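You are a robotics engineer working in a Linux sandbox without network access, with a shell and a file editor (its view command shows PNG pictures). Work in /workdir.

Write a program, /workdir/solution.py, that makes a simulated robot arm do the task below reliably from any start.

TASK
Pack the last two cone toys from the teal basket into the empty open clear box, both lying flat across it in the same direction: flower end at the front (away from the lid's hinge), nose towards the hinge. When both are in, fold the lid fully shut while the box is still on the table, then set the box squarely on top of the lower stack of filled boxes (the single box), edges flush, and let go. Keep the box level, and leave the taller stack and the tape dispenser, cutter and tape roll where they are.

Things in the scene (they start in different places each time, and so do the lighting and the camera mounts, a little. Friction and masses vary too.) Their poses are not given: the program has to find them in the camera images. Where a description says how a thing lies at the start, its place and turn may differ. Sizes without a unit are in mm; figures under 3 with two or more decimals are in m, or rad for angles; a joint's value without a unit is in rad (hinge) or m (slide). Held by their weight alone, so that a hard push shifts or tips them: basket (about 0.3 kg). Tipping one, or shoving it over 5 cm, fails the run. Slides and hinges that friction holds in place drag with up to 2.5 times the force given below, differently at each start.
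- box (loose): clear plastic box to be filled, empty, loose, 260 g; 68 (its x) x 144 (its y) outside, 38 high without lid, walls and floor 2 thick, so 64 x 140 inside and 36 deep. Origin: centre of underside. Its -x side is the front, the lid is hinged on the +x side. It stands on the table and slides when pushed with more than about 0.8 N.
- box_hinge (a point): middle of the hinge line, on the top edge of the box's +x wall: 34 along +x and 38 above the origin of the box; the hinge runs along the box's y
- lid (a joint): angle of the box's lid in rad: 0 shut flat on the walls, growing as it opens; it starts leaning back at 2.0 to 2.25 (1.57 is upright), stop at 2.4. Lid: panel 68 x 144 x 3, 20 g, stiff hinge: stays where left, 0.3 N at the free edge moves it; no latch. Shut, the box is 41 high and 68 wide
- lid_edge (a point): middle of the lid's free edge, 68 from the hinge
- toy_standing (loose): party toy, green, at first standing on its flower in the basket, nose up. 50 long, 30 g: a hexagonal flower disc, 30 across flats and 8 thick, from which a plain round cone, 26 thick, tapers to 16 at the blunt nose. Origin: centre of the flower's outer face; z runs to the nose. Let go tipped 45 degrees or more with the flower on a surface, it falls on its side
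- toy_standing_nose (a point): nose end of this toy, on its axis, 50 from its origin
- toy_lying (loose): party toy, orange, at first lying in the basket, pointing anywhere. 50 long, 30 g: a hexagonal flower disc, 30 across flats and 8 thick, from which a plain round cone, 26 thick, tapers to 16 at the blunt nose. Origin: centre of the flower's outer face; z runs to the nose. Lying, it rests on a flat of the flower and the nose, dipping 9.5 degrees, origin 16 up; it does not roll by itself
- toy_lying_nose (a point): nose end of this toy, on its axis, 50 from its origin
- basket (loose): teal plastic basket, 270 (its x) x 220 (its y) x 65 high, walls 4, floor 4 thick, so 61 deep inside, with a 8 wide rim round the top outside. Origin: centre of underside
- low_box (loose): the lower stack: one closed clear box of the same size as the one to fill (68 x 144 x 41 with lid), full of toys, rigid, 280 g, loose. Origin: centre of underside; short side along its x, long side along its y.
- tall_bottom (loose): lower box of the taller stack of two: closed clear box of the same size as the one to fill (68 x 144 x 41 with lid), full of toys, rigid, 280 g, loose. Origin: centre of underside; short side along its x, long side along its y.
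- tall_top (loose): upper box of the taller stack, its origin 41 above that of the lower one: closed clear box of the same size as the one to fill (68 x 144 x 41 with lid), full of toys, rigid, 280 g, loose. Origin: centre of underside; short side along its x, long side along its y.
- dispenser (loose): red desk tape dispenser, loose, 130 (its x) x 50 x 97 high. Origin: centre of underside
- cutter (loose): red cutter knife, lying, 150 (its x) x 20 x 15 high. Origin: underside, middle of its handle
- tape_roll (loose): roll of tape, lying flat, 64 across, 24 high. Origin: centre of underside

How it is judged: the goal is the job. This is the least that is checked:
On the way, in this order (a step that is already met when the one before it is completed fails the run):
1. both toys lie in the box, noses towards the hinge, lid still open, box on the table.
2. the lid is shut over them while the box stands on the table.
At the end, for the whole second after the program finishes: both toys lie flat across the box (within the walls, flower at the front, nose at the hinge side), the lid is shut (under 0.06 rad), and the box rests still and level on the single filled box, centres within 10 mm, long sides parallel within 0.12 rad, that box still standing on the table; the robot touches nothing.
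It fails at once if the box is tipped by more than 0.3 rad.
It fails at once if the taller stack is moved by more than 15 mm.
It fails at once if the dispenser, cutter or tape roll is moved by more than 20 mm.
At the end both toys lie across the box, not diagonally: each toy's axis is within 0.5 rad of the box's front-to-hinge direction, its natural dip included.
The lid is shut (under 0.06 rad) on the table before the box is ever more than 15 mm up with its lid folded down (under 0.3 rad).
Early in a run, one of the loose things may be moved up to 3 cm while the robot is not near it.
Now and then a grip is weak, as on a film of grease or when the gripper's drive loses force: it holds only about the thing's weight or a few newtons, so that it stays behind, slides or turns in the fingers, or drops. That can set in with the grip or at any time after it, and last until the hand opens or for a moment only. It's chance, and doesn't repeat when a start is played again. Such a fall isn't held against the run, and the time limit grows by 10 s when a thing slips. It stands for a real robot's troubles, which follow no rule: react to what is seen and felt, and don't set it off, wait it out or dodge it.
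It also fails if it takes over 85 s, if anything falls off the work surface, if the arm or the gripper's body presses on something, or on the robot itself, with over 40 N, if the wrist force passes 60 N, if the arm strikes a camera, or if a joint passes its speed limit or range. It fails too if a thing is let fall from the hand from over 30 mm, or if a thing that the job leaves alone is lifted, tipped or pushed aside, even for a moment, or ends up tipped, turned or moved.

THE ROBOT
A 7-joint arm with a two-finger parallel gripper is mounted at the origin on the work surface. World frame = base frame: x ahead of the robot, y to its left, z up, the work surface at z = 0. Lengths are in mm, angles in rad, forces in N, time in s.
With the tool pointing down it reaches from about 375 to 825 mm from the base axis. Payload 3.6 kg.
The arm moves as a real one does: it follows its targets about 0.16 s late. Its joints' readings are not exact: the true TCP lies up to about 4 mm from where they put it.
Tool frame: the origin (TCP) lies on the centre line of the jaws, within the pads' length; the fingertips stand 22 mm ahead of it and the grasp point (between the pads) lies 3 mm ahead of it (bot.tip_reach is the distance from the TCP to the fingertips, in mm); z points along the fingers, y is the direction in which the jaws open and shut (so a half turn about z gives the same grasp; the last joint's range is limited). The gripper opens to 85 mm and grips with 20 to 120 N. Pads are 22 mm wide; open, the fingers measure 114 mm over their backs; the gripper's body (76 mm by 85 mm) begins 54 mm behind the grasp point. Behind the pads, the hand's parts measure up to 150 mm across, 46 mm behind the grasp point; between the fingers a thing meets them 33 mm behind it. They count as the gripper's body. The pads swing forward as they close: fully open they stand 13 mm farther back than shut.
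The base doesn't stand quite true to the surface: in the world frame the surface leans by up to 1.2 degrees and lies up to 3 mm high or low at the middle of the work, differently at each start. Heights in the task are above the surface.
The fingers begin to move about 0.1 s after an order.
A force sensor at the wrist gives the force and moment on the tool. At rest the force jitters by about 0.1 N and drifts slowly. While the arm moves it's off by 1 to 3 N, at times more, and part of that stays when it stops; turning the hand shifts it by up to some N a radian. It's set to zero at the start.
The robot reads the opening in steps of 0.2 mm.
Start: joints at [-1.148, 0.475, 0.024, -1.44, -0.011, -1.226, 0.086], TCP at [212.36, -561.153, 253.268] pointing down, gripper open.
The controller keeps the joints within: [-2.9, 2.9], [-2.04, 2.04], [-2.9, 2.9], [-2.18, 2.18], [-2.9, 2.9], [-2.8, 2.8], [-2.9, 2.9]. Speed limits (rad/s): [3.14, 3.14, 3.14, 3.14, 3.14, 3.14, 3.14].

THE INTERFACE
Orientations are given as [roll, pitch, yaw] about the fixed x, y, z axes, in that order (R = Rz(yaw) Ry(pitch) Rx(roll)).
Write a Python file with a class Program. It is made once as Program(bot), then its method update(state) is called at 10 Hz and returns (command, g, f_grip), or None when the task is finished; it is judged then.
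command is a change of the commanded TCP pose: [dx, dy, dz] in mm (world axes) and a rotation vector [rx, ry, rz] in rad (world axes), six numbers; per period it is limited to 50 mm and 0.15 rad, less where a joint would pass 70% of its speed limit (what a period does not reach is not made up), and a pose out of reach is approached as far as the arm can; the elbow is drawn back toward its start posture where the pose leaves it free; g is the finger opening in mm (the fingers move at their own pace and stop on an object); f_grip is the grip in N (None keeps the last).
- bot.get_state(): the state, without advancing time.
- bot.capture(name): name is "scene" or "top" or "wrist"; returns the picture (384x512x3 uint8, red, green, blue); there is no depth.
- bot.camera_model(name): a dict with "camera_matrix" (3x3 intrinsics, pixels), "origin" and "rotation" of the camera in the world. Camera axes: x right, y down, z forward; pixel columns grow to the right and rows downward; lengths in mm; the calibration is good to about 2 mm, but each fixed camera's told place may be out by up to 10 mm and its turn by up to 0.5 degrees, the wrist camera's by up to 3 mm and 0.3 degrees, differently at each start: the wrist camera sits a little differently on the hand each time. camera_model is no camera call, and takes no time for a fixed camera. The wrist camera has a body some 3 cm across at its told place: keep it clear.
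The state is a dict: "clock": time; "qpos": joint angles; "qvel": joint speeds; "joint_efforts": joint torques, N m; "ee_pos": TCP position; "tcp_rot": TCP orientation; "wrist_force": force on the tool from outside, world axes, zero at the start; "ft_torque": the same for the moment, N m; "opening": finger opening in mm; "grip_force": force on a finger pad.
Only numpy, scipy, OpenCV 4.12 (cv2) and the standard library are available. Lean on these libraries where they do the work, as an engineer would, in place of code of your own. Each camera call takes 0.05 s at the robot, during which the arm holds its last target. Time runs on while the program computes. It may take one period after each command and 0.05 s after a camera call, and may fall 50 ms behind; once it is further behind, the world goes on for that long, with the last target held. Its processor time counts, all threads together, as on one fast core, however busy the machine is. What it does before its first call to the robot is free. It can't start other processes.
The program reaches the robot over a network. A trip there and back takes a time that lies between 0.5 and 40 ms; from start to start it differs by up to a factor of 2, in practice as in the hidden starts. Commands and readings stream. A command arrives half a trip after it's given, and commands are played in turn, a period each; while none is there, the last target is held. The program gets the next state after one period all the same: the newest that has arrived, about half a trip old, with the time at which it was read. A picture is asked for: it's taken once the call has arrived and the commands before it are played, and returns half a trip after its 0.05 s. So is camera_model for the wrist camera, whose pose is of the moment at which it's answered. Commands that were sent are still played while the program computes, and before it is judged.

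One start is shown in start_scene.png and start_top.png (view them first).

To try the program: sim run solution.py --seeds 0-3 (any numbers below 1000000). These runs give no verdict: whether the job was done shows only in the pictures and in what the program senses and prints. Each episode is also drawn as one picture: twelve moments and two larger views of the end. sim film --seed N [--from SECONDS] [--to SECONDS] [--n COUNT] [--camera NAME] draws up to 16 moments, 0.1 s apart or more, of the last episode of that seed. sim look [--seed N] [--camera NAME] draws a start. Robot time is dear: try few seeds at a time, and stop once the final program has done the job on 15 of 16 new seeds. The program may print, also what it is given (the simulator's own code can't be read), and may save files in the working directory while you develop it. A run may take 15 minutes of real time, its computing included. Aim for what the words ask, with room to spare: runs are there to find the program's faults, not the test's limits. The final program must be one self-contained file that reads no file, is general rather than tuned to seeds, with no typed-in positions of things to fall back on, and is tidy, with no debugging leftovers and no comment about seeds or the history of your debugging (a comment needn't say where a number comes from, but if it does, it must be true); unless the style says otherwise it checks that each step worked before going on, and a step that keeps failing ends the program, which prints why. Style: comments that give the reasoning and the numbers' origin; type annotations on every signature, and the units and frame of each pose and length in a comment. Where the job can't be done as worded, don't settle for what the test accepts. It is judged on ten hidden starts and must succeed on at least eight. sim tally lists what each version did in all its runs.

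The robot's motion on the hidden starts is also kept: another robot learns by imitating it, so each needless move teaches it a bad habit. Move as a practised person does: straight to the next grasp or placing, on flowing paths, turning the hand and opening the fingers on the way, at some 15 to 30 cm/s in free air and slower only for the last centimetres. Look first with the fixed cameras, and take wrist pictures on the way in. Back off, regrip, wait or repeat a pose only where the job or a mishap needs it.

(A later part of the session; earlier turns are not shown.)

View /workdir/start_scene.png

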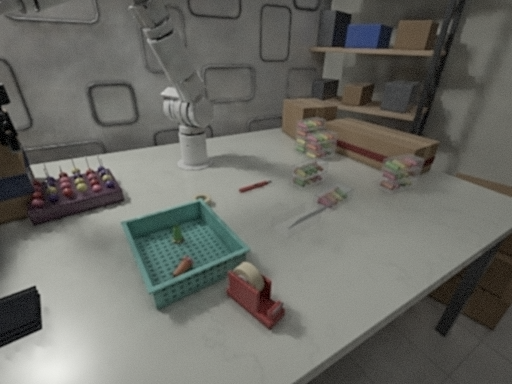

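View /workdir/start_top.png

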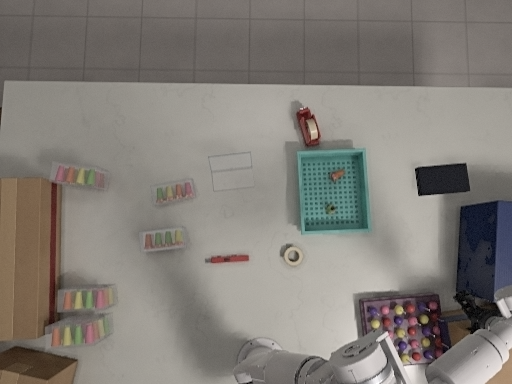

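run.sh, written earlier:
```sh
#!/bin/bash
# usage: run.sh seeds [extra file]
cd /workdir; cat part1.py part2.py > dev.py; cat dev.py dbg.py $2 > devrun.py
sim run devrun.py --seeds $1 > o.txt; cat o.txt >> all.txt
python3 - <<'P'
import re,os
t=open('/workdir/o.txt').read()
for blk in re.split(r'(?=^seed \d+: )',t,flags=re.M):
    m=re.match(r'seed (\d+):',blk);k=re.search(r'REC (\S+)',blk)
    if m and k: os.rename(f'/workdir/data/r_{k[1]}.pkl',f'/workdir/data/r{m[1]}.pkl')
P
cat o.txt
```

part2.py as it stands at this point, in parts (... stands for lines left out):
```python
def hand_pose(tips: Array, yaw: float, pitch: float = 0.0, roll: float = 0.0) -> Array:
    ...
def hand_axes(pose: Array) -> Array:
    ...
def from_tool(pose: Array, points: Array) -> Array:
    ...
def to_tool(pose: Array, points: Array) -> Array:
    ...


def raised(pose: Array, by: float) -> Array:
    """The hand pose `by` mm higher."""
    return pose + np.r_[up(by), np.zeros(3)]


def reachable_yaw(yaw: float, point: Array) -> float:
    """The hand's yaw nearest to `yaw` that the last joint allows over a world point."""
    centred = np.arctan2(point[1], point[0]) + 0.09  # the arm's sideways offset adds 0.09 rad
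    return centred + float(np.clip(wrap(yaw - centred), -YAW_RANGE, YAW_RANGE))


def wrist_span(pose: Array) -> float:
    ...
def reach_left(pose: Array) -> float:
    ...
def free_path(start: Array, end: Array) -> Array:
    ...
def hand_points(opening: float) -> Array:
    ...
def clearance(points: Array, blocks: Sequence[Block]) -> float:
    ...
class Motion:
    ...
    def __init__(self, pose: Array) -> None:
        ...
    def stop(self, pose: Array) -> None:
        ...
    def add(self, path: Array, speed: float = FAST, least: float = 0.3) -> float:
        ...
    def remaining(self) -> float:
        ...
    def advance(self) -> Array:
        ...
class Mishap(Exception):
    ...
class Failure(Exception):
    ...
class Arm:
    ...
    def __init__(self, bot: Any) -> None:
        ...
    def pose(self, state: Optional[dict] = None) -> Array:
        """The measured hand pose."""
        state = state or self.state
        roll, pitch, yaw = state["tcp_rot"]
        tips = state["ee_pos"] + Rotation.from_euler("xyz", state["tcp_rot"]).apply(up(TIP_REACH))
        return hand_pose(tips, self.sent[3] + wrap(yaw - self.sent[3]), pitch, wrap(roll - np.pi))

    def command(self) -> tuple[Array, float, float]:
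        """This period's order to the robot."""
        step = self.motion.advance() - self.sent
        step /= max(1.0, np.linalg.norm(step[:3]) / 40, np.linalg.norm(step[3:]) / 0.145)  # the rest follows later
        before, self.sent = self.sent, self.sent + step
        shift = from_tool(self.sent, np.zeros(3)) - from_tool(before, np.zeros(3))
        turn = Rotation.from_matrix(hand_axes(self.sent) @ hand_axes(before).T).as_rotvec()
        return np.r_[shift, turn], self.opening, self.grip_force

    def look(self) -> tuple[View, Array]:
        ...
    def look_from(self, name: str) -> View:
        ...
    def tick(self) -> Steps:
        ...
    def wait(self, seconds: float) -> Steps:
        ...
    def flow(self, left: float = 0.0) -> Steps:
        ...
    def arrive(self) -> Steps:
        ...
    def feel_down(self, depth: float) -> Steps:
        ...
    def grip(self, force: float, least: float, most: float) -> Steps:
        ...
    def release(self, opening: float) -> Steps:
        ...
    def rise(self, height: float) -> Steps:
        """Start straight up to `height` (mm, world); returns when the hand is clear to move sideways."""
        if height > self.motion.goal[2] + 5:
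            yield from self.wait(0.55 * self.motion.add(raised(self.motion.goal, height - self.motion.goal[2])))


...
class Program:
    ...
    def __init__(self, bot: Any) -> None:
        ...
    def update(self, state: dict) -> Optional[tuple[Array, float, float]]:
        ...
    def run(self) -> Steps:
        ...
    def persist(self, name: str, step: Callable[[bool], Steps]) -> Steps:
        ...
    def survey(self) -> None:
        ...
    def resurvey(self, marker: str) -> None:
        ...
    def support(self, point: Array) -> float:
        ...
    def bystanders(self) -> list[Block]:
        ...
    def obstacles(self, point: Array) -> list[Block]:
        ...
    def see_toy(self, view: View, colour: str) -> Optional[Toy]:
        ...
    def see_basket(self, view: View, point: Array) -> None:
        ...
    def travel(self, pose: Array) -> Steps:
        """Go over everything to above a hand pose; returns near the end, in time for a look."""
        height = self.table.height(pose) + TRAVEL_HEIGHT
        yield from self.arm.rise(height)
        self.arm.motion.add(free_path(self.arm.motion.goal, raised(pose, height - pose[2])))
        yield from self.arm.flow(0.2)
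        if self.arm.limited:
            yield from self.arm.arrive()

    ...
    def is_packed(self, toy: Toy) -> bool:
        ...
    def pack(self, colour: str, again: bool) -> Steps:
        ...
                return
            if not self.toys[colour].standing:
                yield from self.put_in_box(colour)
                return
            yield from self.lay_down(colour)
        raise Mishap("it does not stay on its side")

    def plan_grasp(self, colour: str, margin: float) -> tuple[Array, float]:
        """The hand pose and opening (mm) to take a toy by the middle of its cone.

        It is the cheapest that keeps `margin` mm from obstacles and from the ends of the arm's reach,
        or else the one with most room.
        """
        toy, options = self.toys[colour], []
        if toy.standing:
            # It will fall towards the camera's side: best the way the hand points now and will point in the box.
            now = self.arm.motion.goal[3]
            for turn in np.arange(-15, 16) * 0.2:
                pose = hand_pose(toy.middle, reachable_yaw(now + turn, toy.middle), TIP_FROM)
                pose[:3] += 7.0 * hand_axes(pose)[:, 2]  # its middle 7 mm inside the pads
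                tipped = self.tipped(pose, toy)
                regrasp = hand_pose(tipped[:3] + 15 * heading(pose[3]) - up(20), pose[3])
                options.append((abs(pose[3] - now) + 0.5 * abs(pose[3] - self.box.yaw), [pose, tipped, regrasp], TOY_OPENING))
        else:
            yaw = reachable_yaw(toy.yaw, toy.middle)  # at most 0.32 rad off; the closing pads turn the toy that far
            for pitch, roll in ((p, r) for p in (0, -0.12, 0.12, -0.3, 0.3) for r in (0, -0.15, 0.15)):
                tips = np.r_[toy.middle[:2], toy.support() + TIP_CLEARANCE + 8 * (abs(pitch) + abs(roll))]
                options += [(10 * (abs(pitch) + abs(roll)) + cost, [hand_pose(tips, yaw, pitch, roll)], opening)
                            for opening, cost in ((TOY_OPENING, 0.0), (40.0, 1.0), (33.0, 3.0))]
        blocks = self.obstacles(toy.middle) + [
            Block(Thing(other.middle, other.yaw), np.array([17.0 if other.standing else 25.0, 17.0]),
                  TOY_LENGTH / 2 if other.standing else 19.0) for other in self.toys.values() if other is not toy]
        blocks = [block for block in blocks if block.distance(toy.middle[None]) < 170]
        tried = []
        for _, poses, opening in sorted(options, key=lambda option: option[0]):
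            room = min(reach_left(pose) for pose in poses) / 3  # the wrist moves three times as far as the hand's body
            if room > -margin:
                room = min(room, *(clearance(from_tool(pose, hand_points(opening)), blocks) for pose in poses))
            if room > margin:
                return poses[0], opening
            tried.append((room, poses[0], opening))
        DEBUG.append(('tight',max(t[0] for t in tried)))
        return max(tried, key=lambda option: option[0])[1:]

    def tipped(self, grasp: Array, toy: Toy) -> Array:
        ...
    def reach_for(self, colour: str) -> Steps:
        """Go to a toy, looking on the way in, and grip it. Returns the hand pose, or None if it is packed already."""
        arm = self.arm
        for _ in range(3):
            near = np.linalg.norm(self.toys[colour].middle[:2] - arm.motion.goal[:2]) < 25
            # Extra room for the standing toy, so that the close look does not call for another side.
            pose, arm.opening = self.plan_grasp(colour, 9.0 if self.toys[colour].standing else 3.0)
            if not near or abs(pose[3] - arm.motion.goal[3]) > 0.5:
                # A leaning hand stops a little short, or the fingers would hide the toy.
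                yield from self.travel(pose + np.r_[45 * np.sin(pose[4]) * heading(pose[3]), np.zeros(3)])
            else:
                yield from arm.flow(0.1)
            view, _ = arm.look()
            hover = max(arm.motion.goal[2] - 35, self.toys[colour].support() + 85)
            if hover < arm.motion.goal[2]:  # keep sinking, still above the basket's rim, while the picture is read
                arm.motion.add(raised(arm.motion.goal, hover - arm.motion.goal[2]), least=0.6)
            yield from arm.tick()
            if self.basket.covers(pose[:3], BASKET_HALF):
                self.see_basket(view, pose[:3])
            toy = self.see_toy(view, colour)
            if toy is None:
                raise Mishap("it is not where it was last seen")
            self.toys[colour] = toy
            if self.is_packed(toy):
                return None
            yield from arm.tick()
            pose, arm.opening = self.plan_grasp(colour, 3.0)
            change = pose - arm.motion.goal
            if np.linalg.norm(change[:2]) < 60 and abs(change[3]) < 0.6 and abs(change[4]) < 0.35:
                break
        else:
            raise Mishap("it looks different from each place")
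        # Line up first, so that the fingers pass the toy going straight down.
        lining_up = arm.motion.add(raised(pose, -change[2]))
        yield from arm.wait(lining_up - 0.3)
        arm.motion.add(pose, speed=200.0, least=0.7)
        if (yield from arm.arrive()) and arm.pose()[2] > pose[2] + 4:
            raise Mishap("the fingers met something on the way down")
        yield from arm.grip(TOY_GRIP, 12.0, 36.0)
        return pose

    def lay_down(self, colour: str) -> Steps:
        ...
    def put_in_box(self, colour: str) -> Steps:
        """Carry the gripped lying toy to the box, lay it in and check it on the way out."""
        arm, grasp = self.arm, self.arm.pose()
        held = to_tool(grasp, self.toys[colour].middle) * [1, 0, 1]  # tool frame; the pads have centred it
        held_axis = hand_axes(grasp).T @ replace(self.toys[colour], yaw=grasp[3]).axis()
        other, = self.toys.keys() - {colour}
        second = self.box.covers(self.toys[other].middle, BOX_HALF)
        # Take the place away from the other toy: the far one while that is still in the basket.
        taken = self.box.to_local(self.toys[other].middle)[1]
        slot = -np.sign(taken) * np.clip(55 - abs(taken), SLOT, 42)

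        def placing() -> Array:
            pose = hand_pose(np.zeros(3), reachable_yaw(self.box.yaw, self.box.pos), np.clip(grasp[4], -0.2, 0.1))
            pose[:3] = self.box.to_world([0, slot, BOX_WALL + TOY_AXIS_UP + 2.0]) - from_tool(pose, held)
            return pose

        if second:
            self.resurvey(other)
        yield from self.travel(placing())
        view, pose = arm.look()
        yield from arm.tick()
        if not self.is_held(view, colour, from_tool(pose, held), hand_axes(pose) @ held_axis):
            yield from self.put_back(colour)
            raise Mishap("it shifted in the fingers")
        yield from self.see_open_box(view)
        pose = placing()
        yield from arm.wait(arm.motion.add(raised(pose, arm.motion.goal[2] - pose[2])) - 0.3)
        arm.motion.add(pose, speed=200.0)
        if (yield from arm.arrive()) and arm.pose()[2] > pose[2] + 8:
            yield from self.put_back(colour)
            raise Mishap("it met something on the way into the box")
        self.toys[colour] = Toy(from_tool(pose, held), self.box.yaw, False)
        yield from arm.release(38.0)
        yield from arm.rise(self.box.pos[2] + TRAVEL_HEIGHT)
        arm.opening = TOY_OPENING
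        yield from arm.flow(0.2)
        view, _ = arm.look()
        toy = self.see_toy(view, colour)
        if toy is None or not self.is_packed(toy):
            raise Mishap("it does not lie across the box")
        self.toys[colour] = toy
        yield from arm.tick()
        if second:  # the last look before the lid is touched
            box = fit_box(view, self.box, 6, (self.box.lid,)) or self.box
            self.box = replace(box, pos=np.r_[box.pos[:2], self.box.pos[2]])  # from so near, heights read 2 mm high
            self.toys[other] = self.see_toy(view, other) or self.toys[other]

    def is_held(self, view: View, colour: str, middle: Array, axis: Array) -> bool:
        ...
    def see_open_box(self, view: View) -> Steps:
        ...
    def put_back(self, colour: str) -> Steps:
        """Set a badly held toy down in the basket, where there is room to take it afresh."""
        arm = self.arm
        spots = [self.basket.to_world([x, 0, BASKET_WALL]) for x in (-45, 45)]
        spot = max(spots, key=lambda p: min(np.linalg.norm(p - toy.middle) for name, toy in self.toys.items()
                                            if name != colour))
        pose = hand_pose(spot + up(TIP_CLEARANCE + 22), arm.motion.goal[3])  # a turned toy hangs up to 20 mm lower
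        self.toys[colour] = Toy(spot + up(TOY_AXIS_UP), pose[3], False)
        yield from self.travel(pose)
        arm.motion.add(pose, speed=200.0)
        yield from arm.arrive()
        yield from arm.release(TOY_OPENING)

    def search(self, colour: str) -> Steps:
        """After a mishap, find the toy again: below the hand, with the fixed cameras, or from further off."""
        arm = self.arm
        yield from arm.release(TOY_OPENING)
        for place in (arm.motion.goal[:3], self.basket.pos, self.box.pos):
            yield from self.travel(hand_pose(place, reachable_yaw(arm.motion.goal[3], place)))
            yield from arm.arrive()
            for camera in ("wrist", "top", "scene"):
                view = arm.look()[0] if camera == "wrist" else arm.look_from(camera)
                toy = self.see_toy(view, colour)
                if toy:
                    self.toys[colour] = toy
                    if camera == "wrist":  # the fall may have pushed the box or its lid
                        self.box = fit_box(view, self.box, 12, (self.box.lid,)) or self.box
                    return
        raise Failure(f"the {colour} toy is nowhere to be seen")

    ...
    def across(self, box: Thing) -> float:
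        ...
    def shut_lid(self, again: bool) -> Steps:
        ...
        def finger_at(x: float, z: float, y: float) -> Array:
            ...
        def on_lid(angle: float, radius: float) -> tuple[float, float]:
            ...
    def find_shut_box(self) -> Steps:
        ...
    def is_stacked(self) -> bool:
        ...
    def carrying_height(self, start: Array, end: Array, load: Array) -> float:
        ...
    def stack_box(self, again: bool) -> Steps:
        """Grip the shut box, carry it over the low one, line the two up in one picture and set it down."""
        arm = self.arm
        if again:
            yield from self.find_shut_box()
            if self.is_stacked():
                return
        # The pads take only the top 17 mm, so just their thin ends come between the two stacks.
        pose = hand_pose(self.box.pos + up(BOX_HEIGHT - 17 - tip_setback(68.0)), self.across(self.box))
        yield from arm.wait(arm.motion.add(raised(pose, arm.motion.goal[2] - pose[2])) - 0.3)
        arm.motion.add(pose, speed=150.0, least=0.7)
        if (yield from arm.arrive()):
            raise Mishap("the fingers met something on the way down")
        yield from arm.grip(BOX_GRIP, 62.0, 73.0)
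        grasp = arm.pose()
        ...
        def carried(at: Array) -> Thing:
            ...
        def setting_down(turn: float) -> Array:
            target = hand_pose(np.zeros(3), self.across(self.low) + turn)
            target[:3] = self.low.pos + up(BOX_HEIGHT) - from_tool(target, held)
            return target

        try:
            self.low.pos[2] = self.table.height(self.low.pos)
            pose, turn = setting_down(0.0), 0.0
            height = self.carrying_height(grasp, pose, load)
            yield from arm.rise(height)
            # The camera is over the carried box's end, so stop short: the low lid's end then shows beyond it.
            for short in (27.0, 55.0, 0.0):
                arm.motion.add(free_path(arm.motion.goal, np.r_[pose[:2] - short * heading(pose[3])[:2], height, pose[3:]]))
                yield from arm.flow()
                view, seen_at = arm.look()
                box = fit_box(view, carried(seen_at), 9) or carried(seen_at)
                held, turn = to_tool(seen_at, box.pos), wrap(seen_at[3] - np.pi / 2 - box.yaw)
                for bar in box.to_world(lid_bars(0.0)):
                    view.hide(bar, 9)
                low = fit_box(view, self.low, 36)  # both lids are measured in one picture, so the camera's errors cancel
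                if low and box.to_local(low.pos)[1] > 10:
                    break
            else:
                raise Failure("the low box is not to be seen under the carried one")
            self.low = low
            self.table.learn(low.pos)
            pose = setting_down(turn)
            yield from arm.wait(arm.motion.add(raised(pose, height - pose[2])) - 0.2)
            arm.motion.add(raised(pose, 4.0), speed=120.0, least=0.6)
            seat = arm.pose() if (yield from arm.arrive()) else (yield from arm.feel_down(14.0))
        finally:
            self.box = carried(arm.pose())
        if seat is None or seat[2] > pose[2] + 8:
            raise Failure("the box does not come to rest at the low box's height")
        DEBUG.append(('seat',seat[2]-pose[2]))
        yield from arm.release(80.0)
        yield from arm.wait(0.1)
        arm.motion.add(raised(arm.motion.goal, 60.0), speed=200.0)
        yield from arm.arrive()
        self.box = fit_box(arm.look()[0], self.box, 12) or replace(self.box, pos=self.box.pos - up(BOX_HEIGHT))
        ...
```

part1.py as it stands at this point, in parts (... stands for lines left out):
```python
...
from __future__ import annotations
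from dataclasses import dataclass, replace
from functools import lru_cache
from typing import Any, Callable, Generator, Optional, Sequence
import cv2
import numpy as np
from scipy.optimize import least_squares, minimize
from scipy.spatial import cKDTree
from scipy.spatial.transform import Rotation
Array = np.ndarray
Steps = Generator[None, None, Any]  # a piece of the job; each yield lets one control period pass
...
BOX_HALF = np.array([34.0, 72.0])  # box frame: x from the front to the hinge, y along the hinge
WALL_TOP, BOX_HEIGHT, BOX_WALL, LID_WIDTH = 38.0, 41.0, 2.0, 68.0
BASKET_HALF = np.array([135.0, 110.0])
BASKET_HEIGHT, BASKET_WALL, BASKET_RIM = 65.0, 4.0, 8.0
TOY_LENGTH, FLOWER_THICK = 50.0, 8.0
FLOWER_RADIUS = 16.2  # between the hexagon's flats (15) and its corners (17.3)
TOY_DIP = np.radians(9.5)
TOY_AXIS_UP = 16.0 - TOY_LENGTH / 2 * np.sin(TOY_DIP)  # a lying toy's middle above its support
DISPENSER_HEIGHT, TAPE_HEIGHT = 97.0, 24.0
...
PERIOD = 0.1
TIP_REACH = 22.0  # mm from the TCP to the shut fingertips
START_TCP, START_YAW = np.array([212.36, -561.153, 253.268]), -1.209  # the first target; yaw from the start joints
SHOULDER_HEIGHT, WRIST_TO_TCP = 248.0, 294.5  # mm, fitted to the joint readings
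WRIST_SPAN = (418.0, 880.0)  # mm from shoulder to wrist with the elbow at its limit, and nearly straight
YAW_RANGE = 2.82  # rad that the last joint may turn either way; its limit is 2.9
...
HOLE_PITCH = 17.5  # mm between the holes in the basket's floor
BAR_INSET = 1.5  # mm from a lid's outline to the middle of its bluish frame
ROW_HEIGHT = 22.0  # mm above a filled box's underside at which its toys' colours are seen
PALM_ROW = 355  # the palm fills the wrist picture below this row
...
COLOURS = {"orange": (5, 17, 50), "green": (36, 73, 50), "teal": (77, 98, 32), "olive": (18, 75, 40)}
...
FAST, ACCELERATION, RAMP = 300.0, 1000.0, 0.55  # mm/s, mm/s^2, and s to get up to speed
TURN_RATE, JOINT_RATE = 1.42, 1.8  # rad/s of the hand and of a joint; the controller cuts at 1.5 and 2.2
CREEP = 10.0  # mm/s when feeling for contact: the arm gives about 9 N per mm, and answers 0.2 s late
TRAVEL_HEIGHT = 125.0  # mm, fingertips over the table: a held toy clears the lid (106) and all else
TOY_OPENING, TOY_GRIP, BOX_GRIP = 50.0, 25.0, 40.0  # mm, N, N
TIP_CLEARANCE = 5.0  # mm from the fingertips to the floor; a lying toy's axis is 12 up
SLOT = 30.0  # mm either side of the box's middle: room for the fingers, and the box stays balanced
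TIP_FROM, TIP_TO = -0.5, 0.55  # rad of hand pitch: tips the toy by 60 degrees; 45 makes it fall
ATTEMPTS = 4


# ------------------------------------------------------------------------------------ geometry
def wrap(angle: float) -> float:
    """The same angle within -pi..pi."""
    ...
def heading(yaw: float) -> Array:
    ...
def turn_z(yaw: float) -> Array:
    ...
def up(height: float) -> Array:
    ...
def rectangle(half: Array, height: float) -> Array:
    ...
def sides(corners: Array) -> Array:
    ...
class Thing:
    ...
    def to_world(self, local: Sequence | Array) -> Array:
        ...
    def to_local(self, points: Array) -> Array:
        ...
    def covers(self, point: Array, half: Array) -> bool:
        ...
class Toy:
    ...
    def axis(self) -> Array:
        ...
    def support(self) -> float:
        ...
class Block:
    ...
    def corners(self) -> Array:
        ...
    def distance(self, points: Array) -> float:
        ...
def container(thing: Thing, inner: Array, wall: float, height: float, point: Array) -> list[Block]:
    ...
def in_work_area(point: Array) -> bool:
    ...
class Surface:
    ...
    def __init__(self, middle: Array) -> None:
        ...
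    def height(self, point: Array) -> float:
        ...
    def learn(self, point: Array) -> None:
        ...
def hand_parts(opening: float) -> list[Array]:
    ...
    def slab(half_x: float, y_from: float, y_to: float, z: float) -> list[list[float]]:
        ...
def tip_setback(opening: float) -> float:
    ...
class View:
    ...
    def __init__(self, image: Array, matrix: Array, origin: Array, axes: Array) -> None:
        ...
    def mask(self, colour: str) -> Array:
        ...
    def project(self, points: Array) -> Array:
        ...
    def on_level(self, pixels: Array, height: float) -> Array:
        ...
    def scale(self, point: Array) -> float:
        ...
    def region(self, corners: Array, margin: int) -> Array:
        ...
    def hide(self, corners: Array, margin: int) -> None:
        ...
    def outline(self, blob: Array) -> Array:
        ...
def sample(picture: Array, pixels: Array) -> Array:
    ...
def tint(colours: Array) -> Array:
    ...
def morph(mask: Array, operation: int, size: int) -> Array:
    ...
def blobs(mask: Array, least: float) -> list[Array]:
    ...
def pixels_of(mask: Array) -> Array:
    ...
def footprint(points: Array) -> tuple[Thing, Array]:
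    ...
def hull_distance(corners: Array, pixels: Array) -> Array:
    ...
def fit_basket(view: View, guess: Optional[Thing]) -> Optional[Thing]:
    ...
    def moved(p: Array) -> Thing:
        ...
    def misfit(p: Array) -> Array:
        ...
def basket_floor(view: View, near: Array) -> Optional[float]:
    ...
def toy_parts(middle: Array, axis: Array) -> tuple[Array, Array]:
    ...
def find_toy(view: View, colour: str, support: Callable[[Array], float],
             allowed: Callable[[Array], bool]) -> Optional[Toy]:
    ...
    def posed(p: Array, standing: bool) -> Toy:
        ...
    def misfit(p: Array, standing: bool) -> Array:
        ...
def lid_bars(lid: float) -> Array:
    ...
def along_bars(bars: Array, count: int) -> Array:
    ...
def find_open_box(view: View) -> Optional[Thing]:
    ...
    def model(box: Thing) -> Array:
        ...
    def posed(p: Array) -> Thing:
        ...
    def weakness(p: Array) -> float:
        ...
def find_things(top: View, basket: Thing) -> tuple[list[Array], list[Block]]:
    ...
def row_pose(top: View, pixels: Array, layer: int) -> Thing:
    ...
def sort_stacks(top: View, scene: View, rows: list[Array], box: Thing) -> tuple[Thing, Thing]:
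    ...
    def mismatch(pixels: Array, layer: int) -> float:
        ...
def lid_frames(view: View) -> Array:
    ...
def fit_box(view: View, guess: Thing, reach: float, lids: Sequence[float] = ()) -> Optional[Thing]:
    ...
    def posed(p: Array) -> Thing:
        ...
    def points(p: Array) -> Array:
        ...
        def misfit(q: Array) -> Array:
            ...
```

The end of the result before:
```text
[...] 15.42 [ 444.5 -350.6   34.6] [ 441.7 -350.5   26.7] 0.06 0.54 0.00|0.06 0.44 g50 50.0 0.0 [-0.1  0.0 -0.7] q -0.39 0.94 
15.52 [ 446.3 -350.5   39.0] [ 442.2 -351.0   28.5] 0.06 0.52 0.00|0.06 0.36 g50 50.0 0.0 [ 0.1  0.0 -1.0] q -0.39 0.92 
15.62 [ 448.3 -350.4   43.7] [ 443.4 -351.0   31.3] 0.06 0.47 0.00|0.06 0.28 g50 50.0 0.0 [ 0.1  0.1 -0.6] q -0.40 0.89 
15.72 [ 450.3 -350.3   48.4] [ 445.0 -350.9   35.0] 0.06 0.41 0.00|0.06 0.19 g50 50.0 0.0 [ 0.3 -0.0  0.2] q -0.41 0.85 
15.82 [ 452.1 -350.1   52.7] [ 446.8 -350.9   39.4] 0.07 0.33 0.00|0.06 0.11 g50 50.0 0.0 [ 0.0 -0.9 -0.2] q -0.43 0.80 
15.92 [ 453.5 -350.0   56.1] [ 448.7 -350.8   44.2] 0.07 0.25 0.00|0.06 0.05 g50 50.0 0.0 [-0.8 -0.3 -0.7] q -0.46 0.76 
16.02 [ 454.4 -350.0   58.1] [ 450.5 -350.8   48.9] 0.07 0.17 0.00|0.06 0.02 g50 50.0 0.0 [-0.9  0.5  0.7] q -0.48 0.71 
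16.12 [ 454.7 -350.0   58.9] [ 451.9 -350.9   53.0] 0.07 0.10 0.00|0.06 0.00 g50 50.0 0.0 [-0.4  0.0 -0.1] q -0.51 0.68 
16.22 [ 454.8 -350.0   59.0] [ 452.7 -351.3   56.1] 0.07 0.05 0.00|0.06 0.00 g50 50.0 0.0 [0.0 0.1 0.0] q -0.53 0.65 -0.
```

```bash
cd /workdir; python3 - <<'P'
s=open('part2.py').read()
def rep(a,b):
    global s
    assert s.count(a)==1,(s.count(a),a)
    s=s.replace(a,b)
rep('''            near = np.linalg.norm(self.toys[colour].middle[:2] - arm.motion.goal[:2]) < 25
            # Extra room for the standing toy, so that the close look does not call for another side.
            pose, arm.opening = self.plan_grasp(colour, 9.0 if self.toys[colour].standing else 3.0)
            if not near or abs(pose[3] - arm.motion.goal[3]) > 0.5:
                # A leaning hand stops a little short, or the fingers would hide the toy.
                yield from self.travel(pose + np.r_[45 * np.sin(pose[4]) * heading(pose[3]), np.zeros(3)])
            else:
                yield from arm.flow(0.1)
''','''            # Extra room for the standing toy, so that the close look does not call for another side.
            pose, arm.opening, _ = self.plan_grasp(colour, 9.0 if self.toys[colour].standing else 3.0)
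            if arm.is_over(pose, 25.0):
                yield from arm.flow(0.1)
            else:  # a leaning hand stops a little short, or the fingers would hide the toy
                yield from self.travel(pose + np.r_[45 * np.sin(pose[4]) * heading(pose[3]), np.zeros(3)])
''')
rep('''            pose, arm.opening = self.plan_grasp(colour, 3.0)
            change = pose - arm.motion.goal
            if np.linalg.norm(change[:2]) < 60 and abs(change[3]) < 0.6 and abs(change[4]) < 0.35:
                break
''','''            pose, arm.opening, room = self.plan_grasp(colour, 3.0)
            if arm.is_over(pose, 60.0):
                break
''')
rep('''        lining_up = arm.motion.add(raised(pose, -change[2]))
        yield from arm.wait(lining_up - 0.3)
        arm.motion.add(pose, speed=200.0, least=0.7)
''','''        yield from arm.wait(arm.motion.add(at_height(pose, arm.motion.goal[2])) - 0.3)
        arm.motion.add(pose, speed=200.0 if room > 0 else 2 * CREEP, least=0.7)  # gently if they may touch a wall
''')
rep('''def reachable_yaw(''','''def at_height(pose: Array, height: float) -> Array:
    """The hand pose moved up or down to `height` (mm, world)."""
    return raised(pose, height - pose[2])


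def reachable_yaw(''')
rep('''    def command(self)''','''    def is_over(self, pose: Array, within: float) -> bool:
        """Whether the strokes end less than `within` mm from above a hand pose, and turned roughly like it."""
        change = np.abs(pose - self.motion.goal)
        return np.linalg.norm(change[:2]) < within and change[3] < 0.6 and change[4] < 0.35

    def command(self)''')
rep('''-> tuple[Array, float]:
        """The hand pose and opening (mm) to take a toy by the middle of its cone.
''','''-> tuple[Array, float, float]:
        """The hand pose and opening (mm) to take a toy by the middle of its cone, and the room (mm) they leave.
''')
rep('''                return poses[0], opening
            tried.append((room, poses[0], opening))
        DEBUG.append(('tight',max(t[0] for t in tried)))
        return max(tried, key=lambda option: option[0])[1:]
''','''                return poses[0], opening, room
            tried.append((poses[0], opening, room))
        DEBUG.append(('tight',max(t[2] for t in tried)))
        return max(tried, key=lambda option: option[2])
''')
rep("self.motion.add(raised(self.motion.goal, height - self.motion.goal[2]))","self.motion.add(at_height(self.motion.goal, height))")
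rep("raised(pose, height - pose[2])))\n        yield from self.arm.flow","at_height(pose, height)))\n        yield from self.arm.flow")
rep("raised(arm.motion.goal, hover - arm.motion.goal[2])","at_height(arm.motion.goal, hover)")
s=s.replace("raised(pose, arm.motion.goal[2] - pose[2])","at_height(pose, arm.motion.goal[2])")
rep("raised(pose, height - pose[2])) - 0.2","at_height(pose, height)) - 0.2")
rep('''        arm.motion.add(pose, speed=200.0)
        yield from arm.arrive()
        yield from arm.release(TOY_OPENING)
''','''        arm.motion.add(pose, speed=200.0)
        if not (yield from arm.arrive()):
            yield from arm.feel_down(20.0)
        yield from arm.release(TOY_OPENING)
''')
a=s.index("        for place in (arm.motion.goal[:3], self.basket.pos, self.box.pos):"); b=s.index('        raise Failure(f"the {colour} toy is nowhere')
s=s[:a]+'''        places = [arm.motion.goal[:3], self.basket.pos, self.box.pos, self.basket.pos]
        for _ in range(len(places)):
            place = places.pop(0)
            yield from self.travel(hand_pose(place, reachable_yaw(arm.motion.goal[3], place)))
            yield from arm.arrive()
            view, _ = arm.look()
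            self.box = fit_box(view, self.box, 12, (self.box.lid,)) or self.box  # the fall may have pushed it
            close = self.see_toy(view, colour)
            toy = close or self.see_toy(arm.look_from("top"), colour) or self.see_toy(arm.look_from("scene"), colour)
            if toy is None:
                continue
            self.toys[colour] = toy
            if close is None or np.linalg.norm((toy.middle - place)[:2]) < 45:
                return
            places.insert(0, toy.middle)  # the fingers may hide part of it, so get over it before turning the hand
'''+s[b:]
rep('''        if seat is None or seat[2] > pose[2] + 8:
            raise Failure''','''        if seat is None or seat[2] > pose[2] + BOX_BITE:  # it may have slid down that far in the fingers
            raise Failure''')
rep('''        # The pads take only the top 17 mm, so just their thin ends come between the two stacks.
        pose = hand_pose(self.box.pos + up(BOX_HEIGHT - 17 - ''','''        pose = hand_pose(self.box.pos + up(BOX_HEIGHT - BOX_BITE - ''')
open('part2.py','w').write(s)
s=open('part1.py').read()
rep("TIP_FROM, TIP_TO =","BOX_BITE = 17.0  # mm of the box's top that the pads take: just their thin ends come between the stacks\nTIP_FROM, TIP_TO =")
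open('part1.py','w').write(s)
P
(echo; echo "PLAN={1:1.5,3:0.5,6:1.3}"; cat inj.py) > i1.py; ./run.sh 14,19 i1.py | cut -c1-200 | grep -v "basket_floor\|'basket'"
```

```text
seed 14: ran (54.38 s, 0.25 s of it while the program computed)
  peaks (forces smoothed over 0.04 s; joint_speed as a share of its limit): {'wrist_N': 18.91, 'joint_speed': 0.52}
  printed:
       v0 find_toy 4ms [ 344.36 -356.17   15.87] -2.99 0.0 []
       v0 find_toy 3ms [ 481.87 -376.95   15.87] 1.78 1.0 []
    1.9 look [ 335.95 -375.35  136.56   -2.83    0.      0.01]
       v2 find_toy 35ms [ 345.23 -361.57   19.45] -2.95 0.0 [([9.9, 206.3, 356.6], 0.2)]
    INJECT at 5.2082999999999995
    Trying to pack the orange toy, at 6.0 s: the load slipped out of the fingers
    6.9 look [515.79 -33.6  126.64  -0.84   0.    -0.  ]
       v3 fit_box 15ms None [(([0, 0, 0, 0]), ([0., 0., 0., 0.]), 0.0)]
       v3 find_toy 67ms [ 474.7  -141.23   14.15] -2.42 0.0 [([22.6, 200.4, 303.4], 0.51)]
    8.0 look [ 475.4  -140.34  126.32   -0.84    0.     -0.  ]
       v4 fit_box 15ms None [(([0, 0, 0, 0]), ([0., 0., 0., 0.]), 0.0)]
       v4 find_toy 43ms [ 475.02 -140.74   14.14] -2.42 0.0 [([18.8, 167.9, 505.7], 0.49)]
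    9.6 look [ 473.98 -140.84  128.61   -2.29    0.      0.  ]
       v5 find_toy 36ms [ 477.12 -138.42   14.12] -2.42 0.0 [([19.7, 207.3, 387.9], 0.58)]
    14.3 look [601.01 125.7  126.79   0.15  -0.    -0.  ]
       v6 fit_box 59ms [623.28 106.37   4.39] 0.29 2.17 [(([6, 6, 5, 6]), ([0.04, 0.04, 0.01, 0.04]), 0.17)]
       dbg 14.4 [('held', (0.9))]
    16.5 look [615.17 136.    92.06   0.29   0.     0.  ]
       v7 find_toy 51ms [613.06 133.34  17.95] 0.29 0.0 [([6.5, 247.8, 391.7], 0.18)]
    18.9 look [ 468.14 -355.34  131.04    0.28   -0.46   -0.  ]
       v8 find_toy 47ms [ 481.99 -386.23   33.47] 0.0 1.0 [([111.4, 125.8, 20.9], 0.69)]
    INJECT at 21.4667
    24.1 look [ 462.45 -383.15   62.33    0.28    0.05    0.  ]
       v9 find_toy 35ms [ 424.04 -391.73   33.87] 0.0 1.0 [([40.4, 276.0, 17.7], 0.46)]
    25.7 look [ 413.63 -396.09  130.5     0.28   -0.42    0.  ]
       v10 find_toy 63ms [ 425.19 -391.45   33.54] 0.0 1.0 [([323.4, 265.2, 52.4], 0.85)]
    31.1 look [ 427.74 -374.38   61.31    0.29    0.05    0.  ]
       v11 find_toy 43ms [ 441.07 -378.55   20.19] 0.35 0.0 [([31.6, 323.8, 474.6], 0.58)]
       v12 find_toy 8ms [606.71 143.71  17.95] 0.27 0.0 []
    35.3 look [619.19  50.53 131.31   0.29  -0.    -0.  ]
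       v13 fit_box 74ms [622.98 107.05   3.42] 0.29 2.17 [(([6, 6, 4, 6]), ([0.05, 0.04, 0.01, 0.04]), 0.17)]
       dbg 35.5 [('held', (0.88))]
    37.7 look [630.5   77.69  91.28   0.29   0.    -0.  ]
       v14 find_toy 43ms [632.38  76.93  17.39] 0.31 0.0 [([7.2, 264.7, 424.2], 0.22)]
       v14 fit_box 26ms [623.75 107.11   4.08] 0.29 2.16 [(([6, 5, 2, 6]), ([0.05, 0.04, 0.01, 0.04]), 0.15)]
       v14 find_toy 47ms [612.94 133.29  17.39] 0.3 0.0 [([7.8, 125.2, 268.8], 0.28)]
       dbg 42.2 [('seat', (-0.11220696727089319))]
    42.9 look [607.86 101.5   71.4    1.85   0.    -0.  ]
       v15 fit_box 31ms [626.85 107.81   3.64] 0.29 0.0 [(([6, 6, 3, 4]), ([0.05, 0.05, 0.03, 0.04]), 0.25)]
    INJECT at 45.5333
    Trying to stack the box, at 44.7 s: the load slipped out of the fingers
    45.7 look [625.68 107.55 127.97   1.86   0.    -0.  ]
       v16 fit_box 52ms [623.9  107.29   3.38] 0.28 0.0 [(([6, 6, 6, 6]), ([0.04, 0.04, 0.02, 0.03]), 0.16)]
    49.4 look [504.98 337.72 123.84   1.33  -0.    -0.  ]
       v17 fit_box 28ms [506.36 337.1  105.77] -0.23 0.0 [(([4, 4, 2, 0]), ([0.06, 0.05, 0.03, 0.  ]), 0.53)]
       v17 fit_box 36ms [514.92 367.45   1.34] -0.25 0.0 [(([3, 6, 4, 6]), ([0.03, 0.03, 0.03, 0.01]), 0.12)]
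       dbg 51.8 [('seat', (-2.074555437435947))]
    52.9 look [513.35 367.76 116.91   1.32   0.     0.  ]
       v18 fit_box 21ms [514.69 367.45  41.31] -0.25 0.0 [(([6, 6, 6, 6]), ([0.04, 0.05, 0.02, 0.04]), 0.26)]
    Done at 52.9 s
    REC 21619_20302
seed 19: ran (47.68 s, 0.37 s of it while the program computed)
  peaks (forces smoothed over 0.04 s; joint_speed as a share of its limit): {'wrist_N': 22.12, 'joint_speed': 0.62}
  printed:
       v0 find_toy 3ms [ 398.21 -219.23   15.87] -0.43 0.0 []
       v0 find_toy 4ms [ 489.67 -222.86   15.87] 3.0 1.0 []
    2.0 look [ 384.64 -245.87  134.9    -0.49   -0.      0.  ]
       v2 find_toy 31ms [ 391.08 -228.67   13.19] -0.5 0.0 [([30.8, 202.0, 392.2], 0.79)]
    INJECT at 5.3
    5.9 look [589.63  41.43 125.91  -0.25  -0.     0.  ]
       dbg 6.1 [('held', (0.03))]
    Trying to pack the orange toy, at 6.2 s: the load slipped out of the fingers
    6.7 look [606.59  64.46 124.12  -0.22   0.    -0.  ]
       v4 fit_box 20ms [598.66  25.08   3.61] -0.23 2.09 [(([6, 6, 6, 6]), ([0.06, 0.07, 0.02, 0.04]), 0.24)]
       v4 find_toy 31ms [454.43  89.78  10.58] -0.62 0.0 [([32.0, 8.7, 64.9], 0.52)]
    7.9 look [456.21  89.7  123.39  -0.22   0.    -0.  ]
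       v5 fit_box 19ms None [(([0, 0, 0, 0]), ([0., 0., 0., 0.]), 0.0)]
       v5 find_toy 51ms [452.22  90.68  10.54] 2.3 0.0 [([25.7, 187.4, 401.9], 0.72)]
    10.2 look [452.85  91.58 123.58   2.16  -0.    -0.  ]
       v6 find_toy 48ms [453.86  87.49  10.54] 2.31 0.0 [([43.9, 231.7, 413.6], 0.93)]
    14.8 look [597.3   56.96 125.13  -0.08  -0.     0.  ]
       v7 fit_box 67ms [598.12  25.84   2.6 ] -0.24 2.1 [(([6, 6, 6, 6]), ([0.06, 0.06, 0.02, 0.04]), 0.16)]
       dbg 14.9 [('held', (0.85))]
    17.0 look [604.18  54.74  91.25  -0.24   0.    -0.  ]
       v8 find_toy 39ms [603.43  55.23  16.07] -0.24 0.0 [([27.4, 273.8, 445.6], 0.65)]
    18.8 look [ 483.83 -212.21  124.75    0.31   -0.45   -0.  ]
       v9 find_toy 43ms [ 480.33 -234.91   27.98] 0.0 1.0 [([159.8, 140.3, 49.1], 0.8)]
    INJECT at 20.9583
    23.7 look [ 462.83 -233.04   57.04    0.36    0.04    0.  ]
       v10 find_toy 43ms [ 439.38 -238.65   27.53] 0.0 1.0 [([44.3, 251.3, 18.9], 0.37)]
    25.4 look [ 428.39 -248.33  124.23    0.53   -0.43    0.  ]
       v11 find_toy 51ms [ 439.93 -239.     27.83] 0.0 1.0 [([260.2, 227.3, 56.6], 0.78)]
    30.7 look [ 429.56 -234.85   56.      0.55    0.04    0.  ]
       v12 find_toy 48ms [ 435.75 -217.66   14.34] 0.49 0.0 [([17.0, 327.2, 505.6], 0.34)]
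       v13 find_toy 3ms [609.53  64.85  16.07] -0.27 0.0 []
    34.2 look [572.73 -28.26 126.97  -0.15  -0.    -0.  ]
       v14 fit_box 67ms [599.85  27.06   3.9 ] -0.23 2.09 [(([6, 5, 6, 6]), ([0.06, 0.05, 0.01, 0.04]), 0.17)]
       dbg 34.4 [('held', (0.87))]
    36.5 look [591.69  -2.32  91.55  -0.23   0.    -0.  ]
       v15 find_toy 50ms [592.99  -1.95  17.43] -0.25 0.0 [([10.6, 259.2, 439.7], 0.23)]
       v15 fit_box 30ms [599.77  25.22   7.1 ] -0.23 2.08 [(([6, 5, 5, 6]), ([0.07, 0.05, 0.02, 0.07]), 0.23)]
       v15 find_toy 43ms [604.9   54.98  17.43] -0.22 0.0 [([14.2, 122.4, 279.7], 0.48)]
       dbg 40.8 [('seat', (0.5080274350351957))]
    41.5 look [583.67  29.56  71.8    1.34  -0.    -0.  ]
       v16 fit_box 31ms [599.52  23.42   1.66] -0.22 0.0 [(([6, 6, 3, 5]), ([0.05, 0.08, 0.03, 0.05]), 0.32)]
    INJECT at 44.116699999999994
    Trying to stack the box, at 44.9 s: the load slipped out of the fingers
    46.0 look [342.51 292.05 128.35   1.5    0.    -0.  ]
       v17 fit_box 47ms None [(([5, 5, 0, 0]), ([0.04, 0.06, 0.  , 0.  ]), 0.18)]
       v17 fit_box 54ms None [(([4, 0, 0, 1]), ([0.04, 0.  , 0.  , 0.04]), 0.06)]
       v17 fit_box 51ms None [(([6, 6, 0, 0]), ([0.04, 0.06, 0.03, 0.  ]), 0.26)]
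       v17 fit_box 51ms [319.39 346.02   2.78] -0.06 0.0 [(([6, 6, 6, 6]), ([0.04, 0.06, 0.04, 0.04]), 0.22)]
       v17 fit_box 56ms [319.39 346.02   2.78] -0.06 0.0 [(([6, 6, 6, 6]), ([0.04, 0.06, 0.04, 0.04]), 0.23)]
       v17 fit_box 59ms [319.39 346.02   2.78] -0.06 0.0 [(([6, 6, 6, 6]), ([0.04, 0.06, 0.04, 0.04]), 0.23)]
    Stopped at 46.0 s: the box is not to be seen standing level
    REC 21650_20266
seed 14 drawn, picture: /workdir/pics/film_38_14.png
seed 19 drawn, picture: /workdir/pics/film_38_19.png
2 run
```

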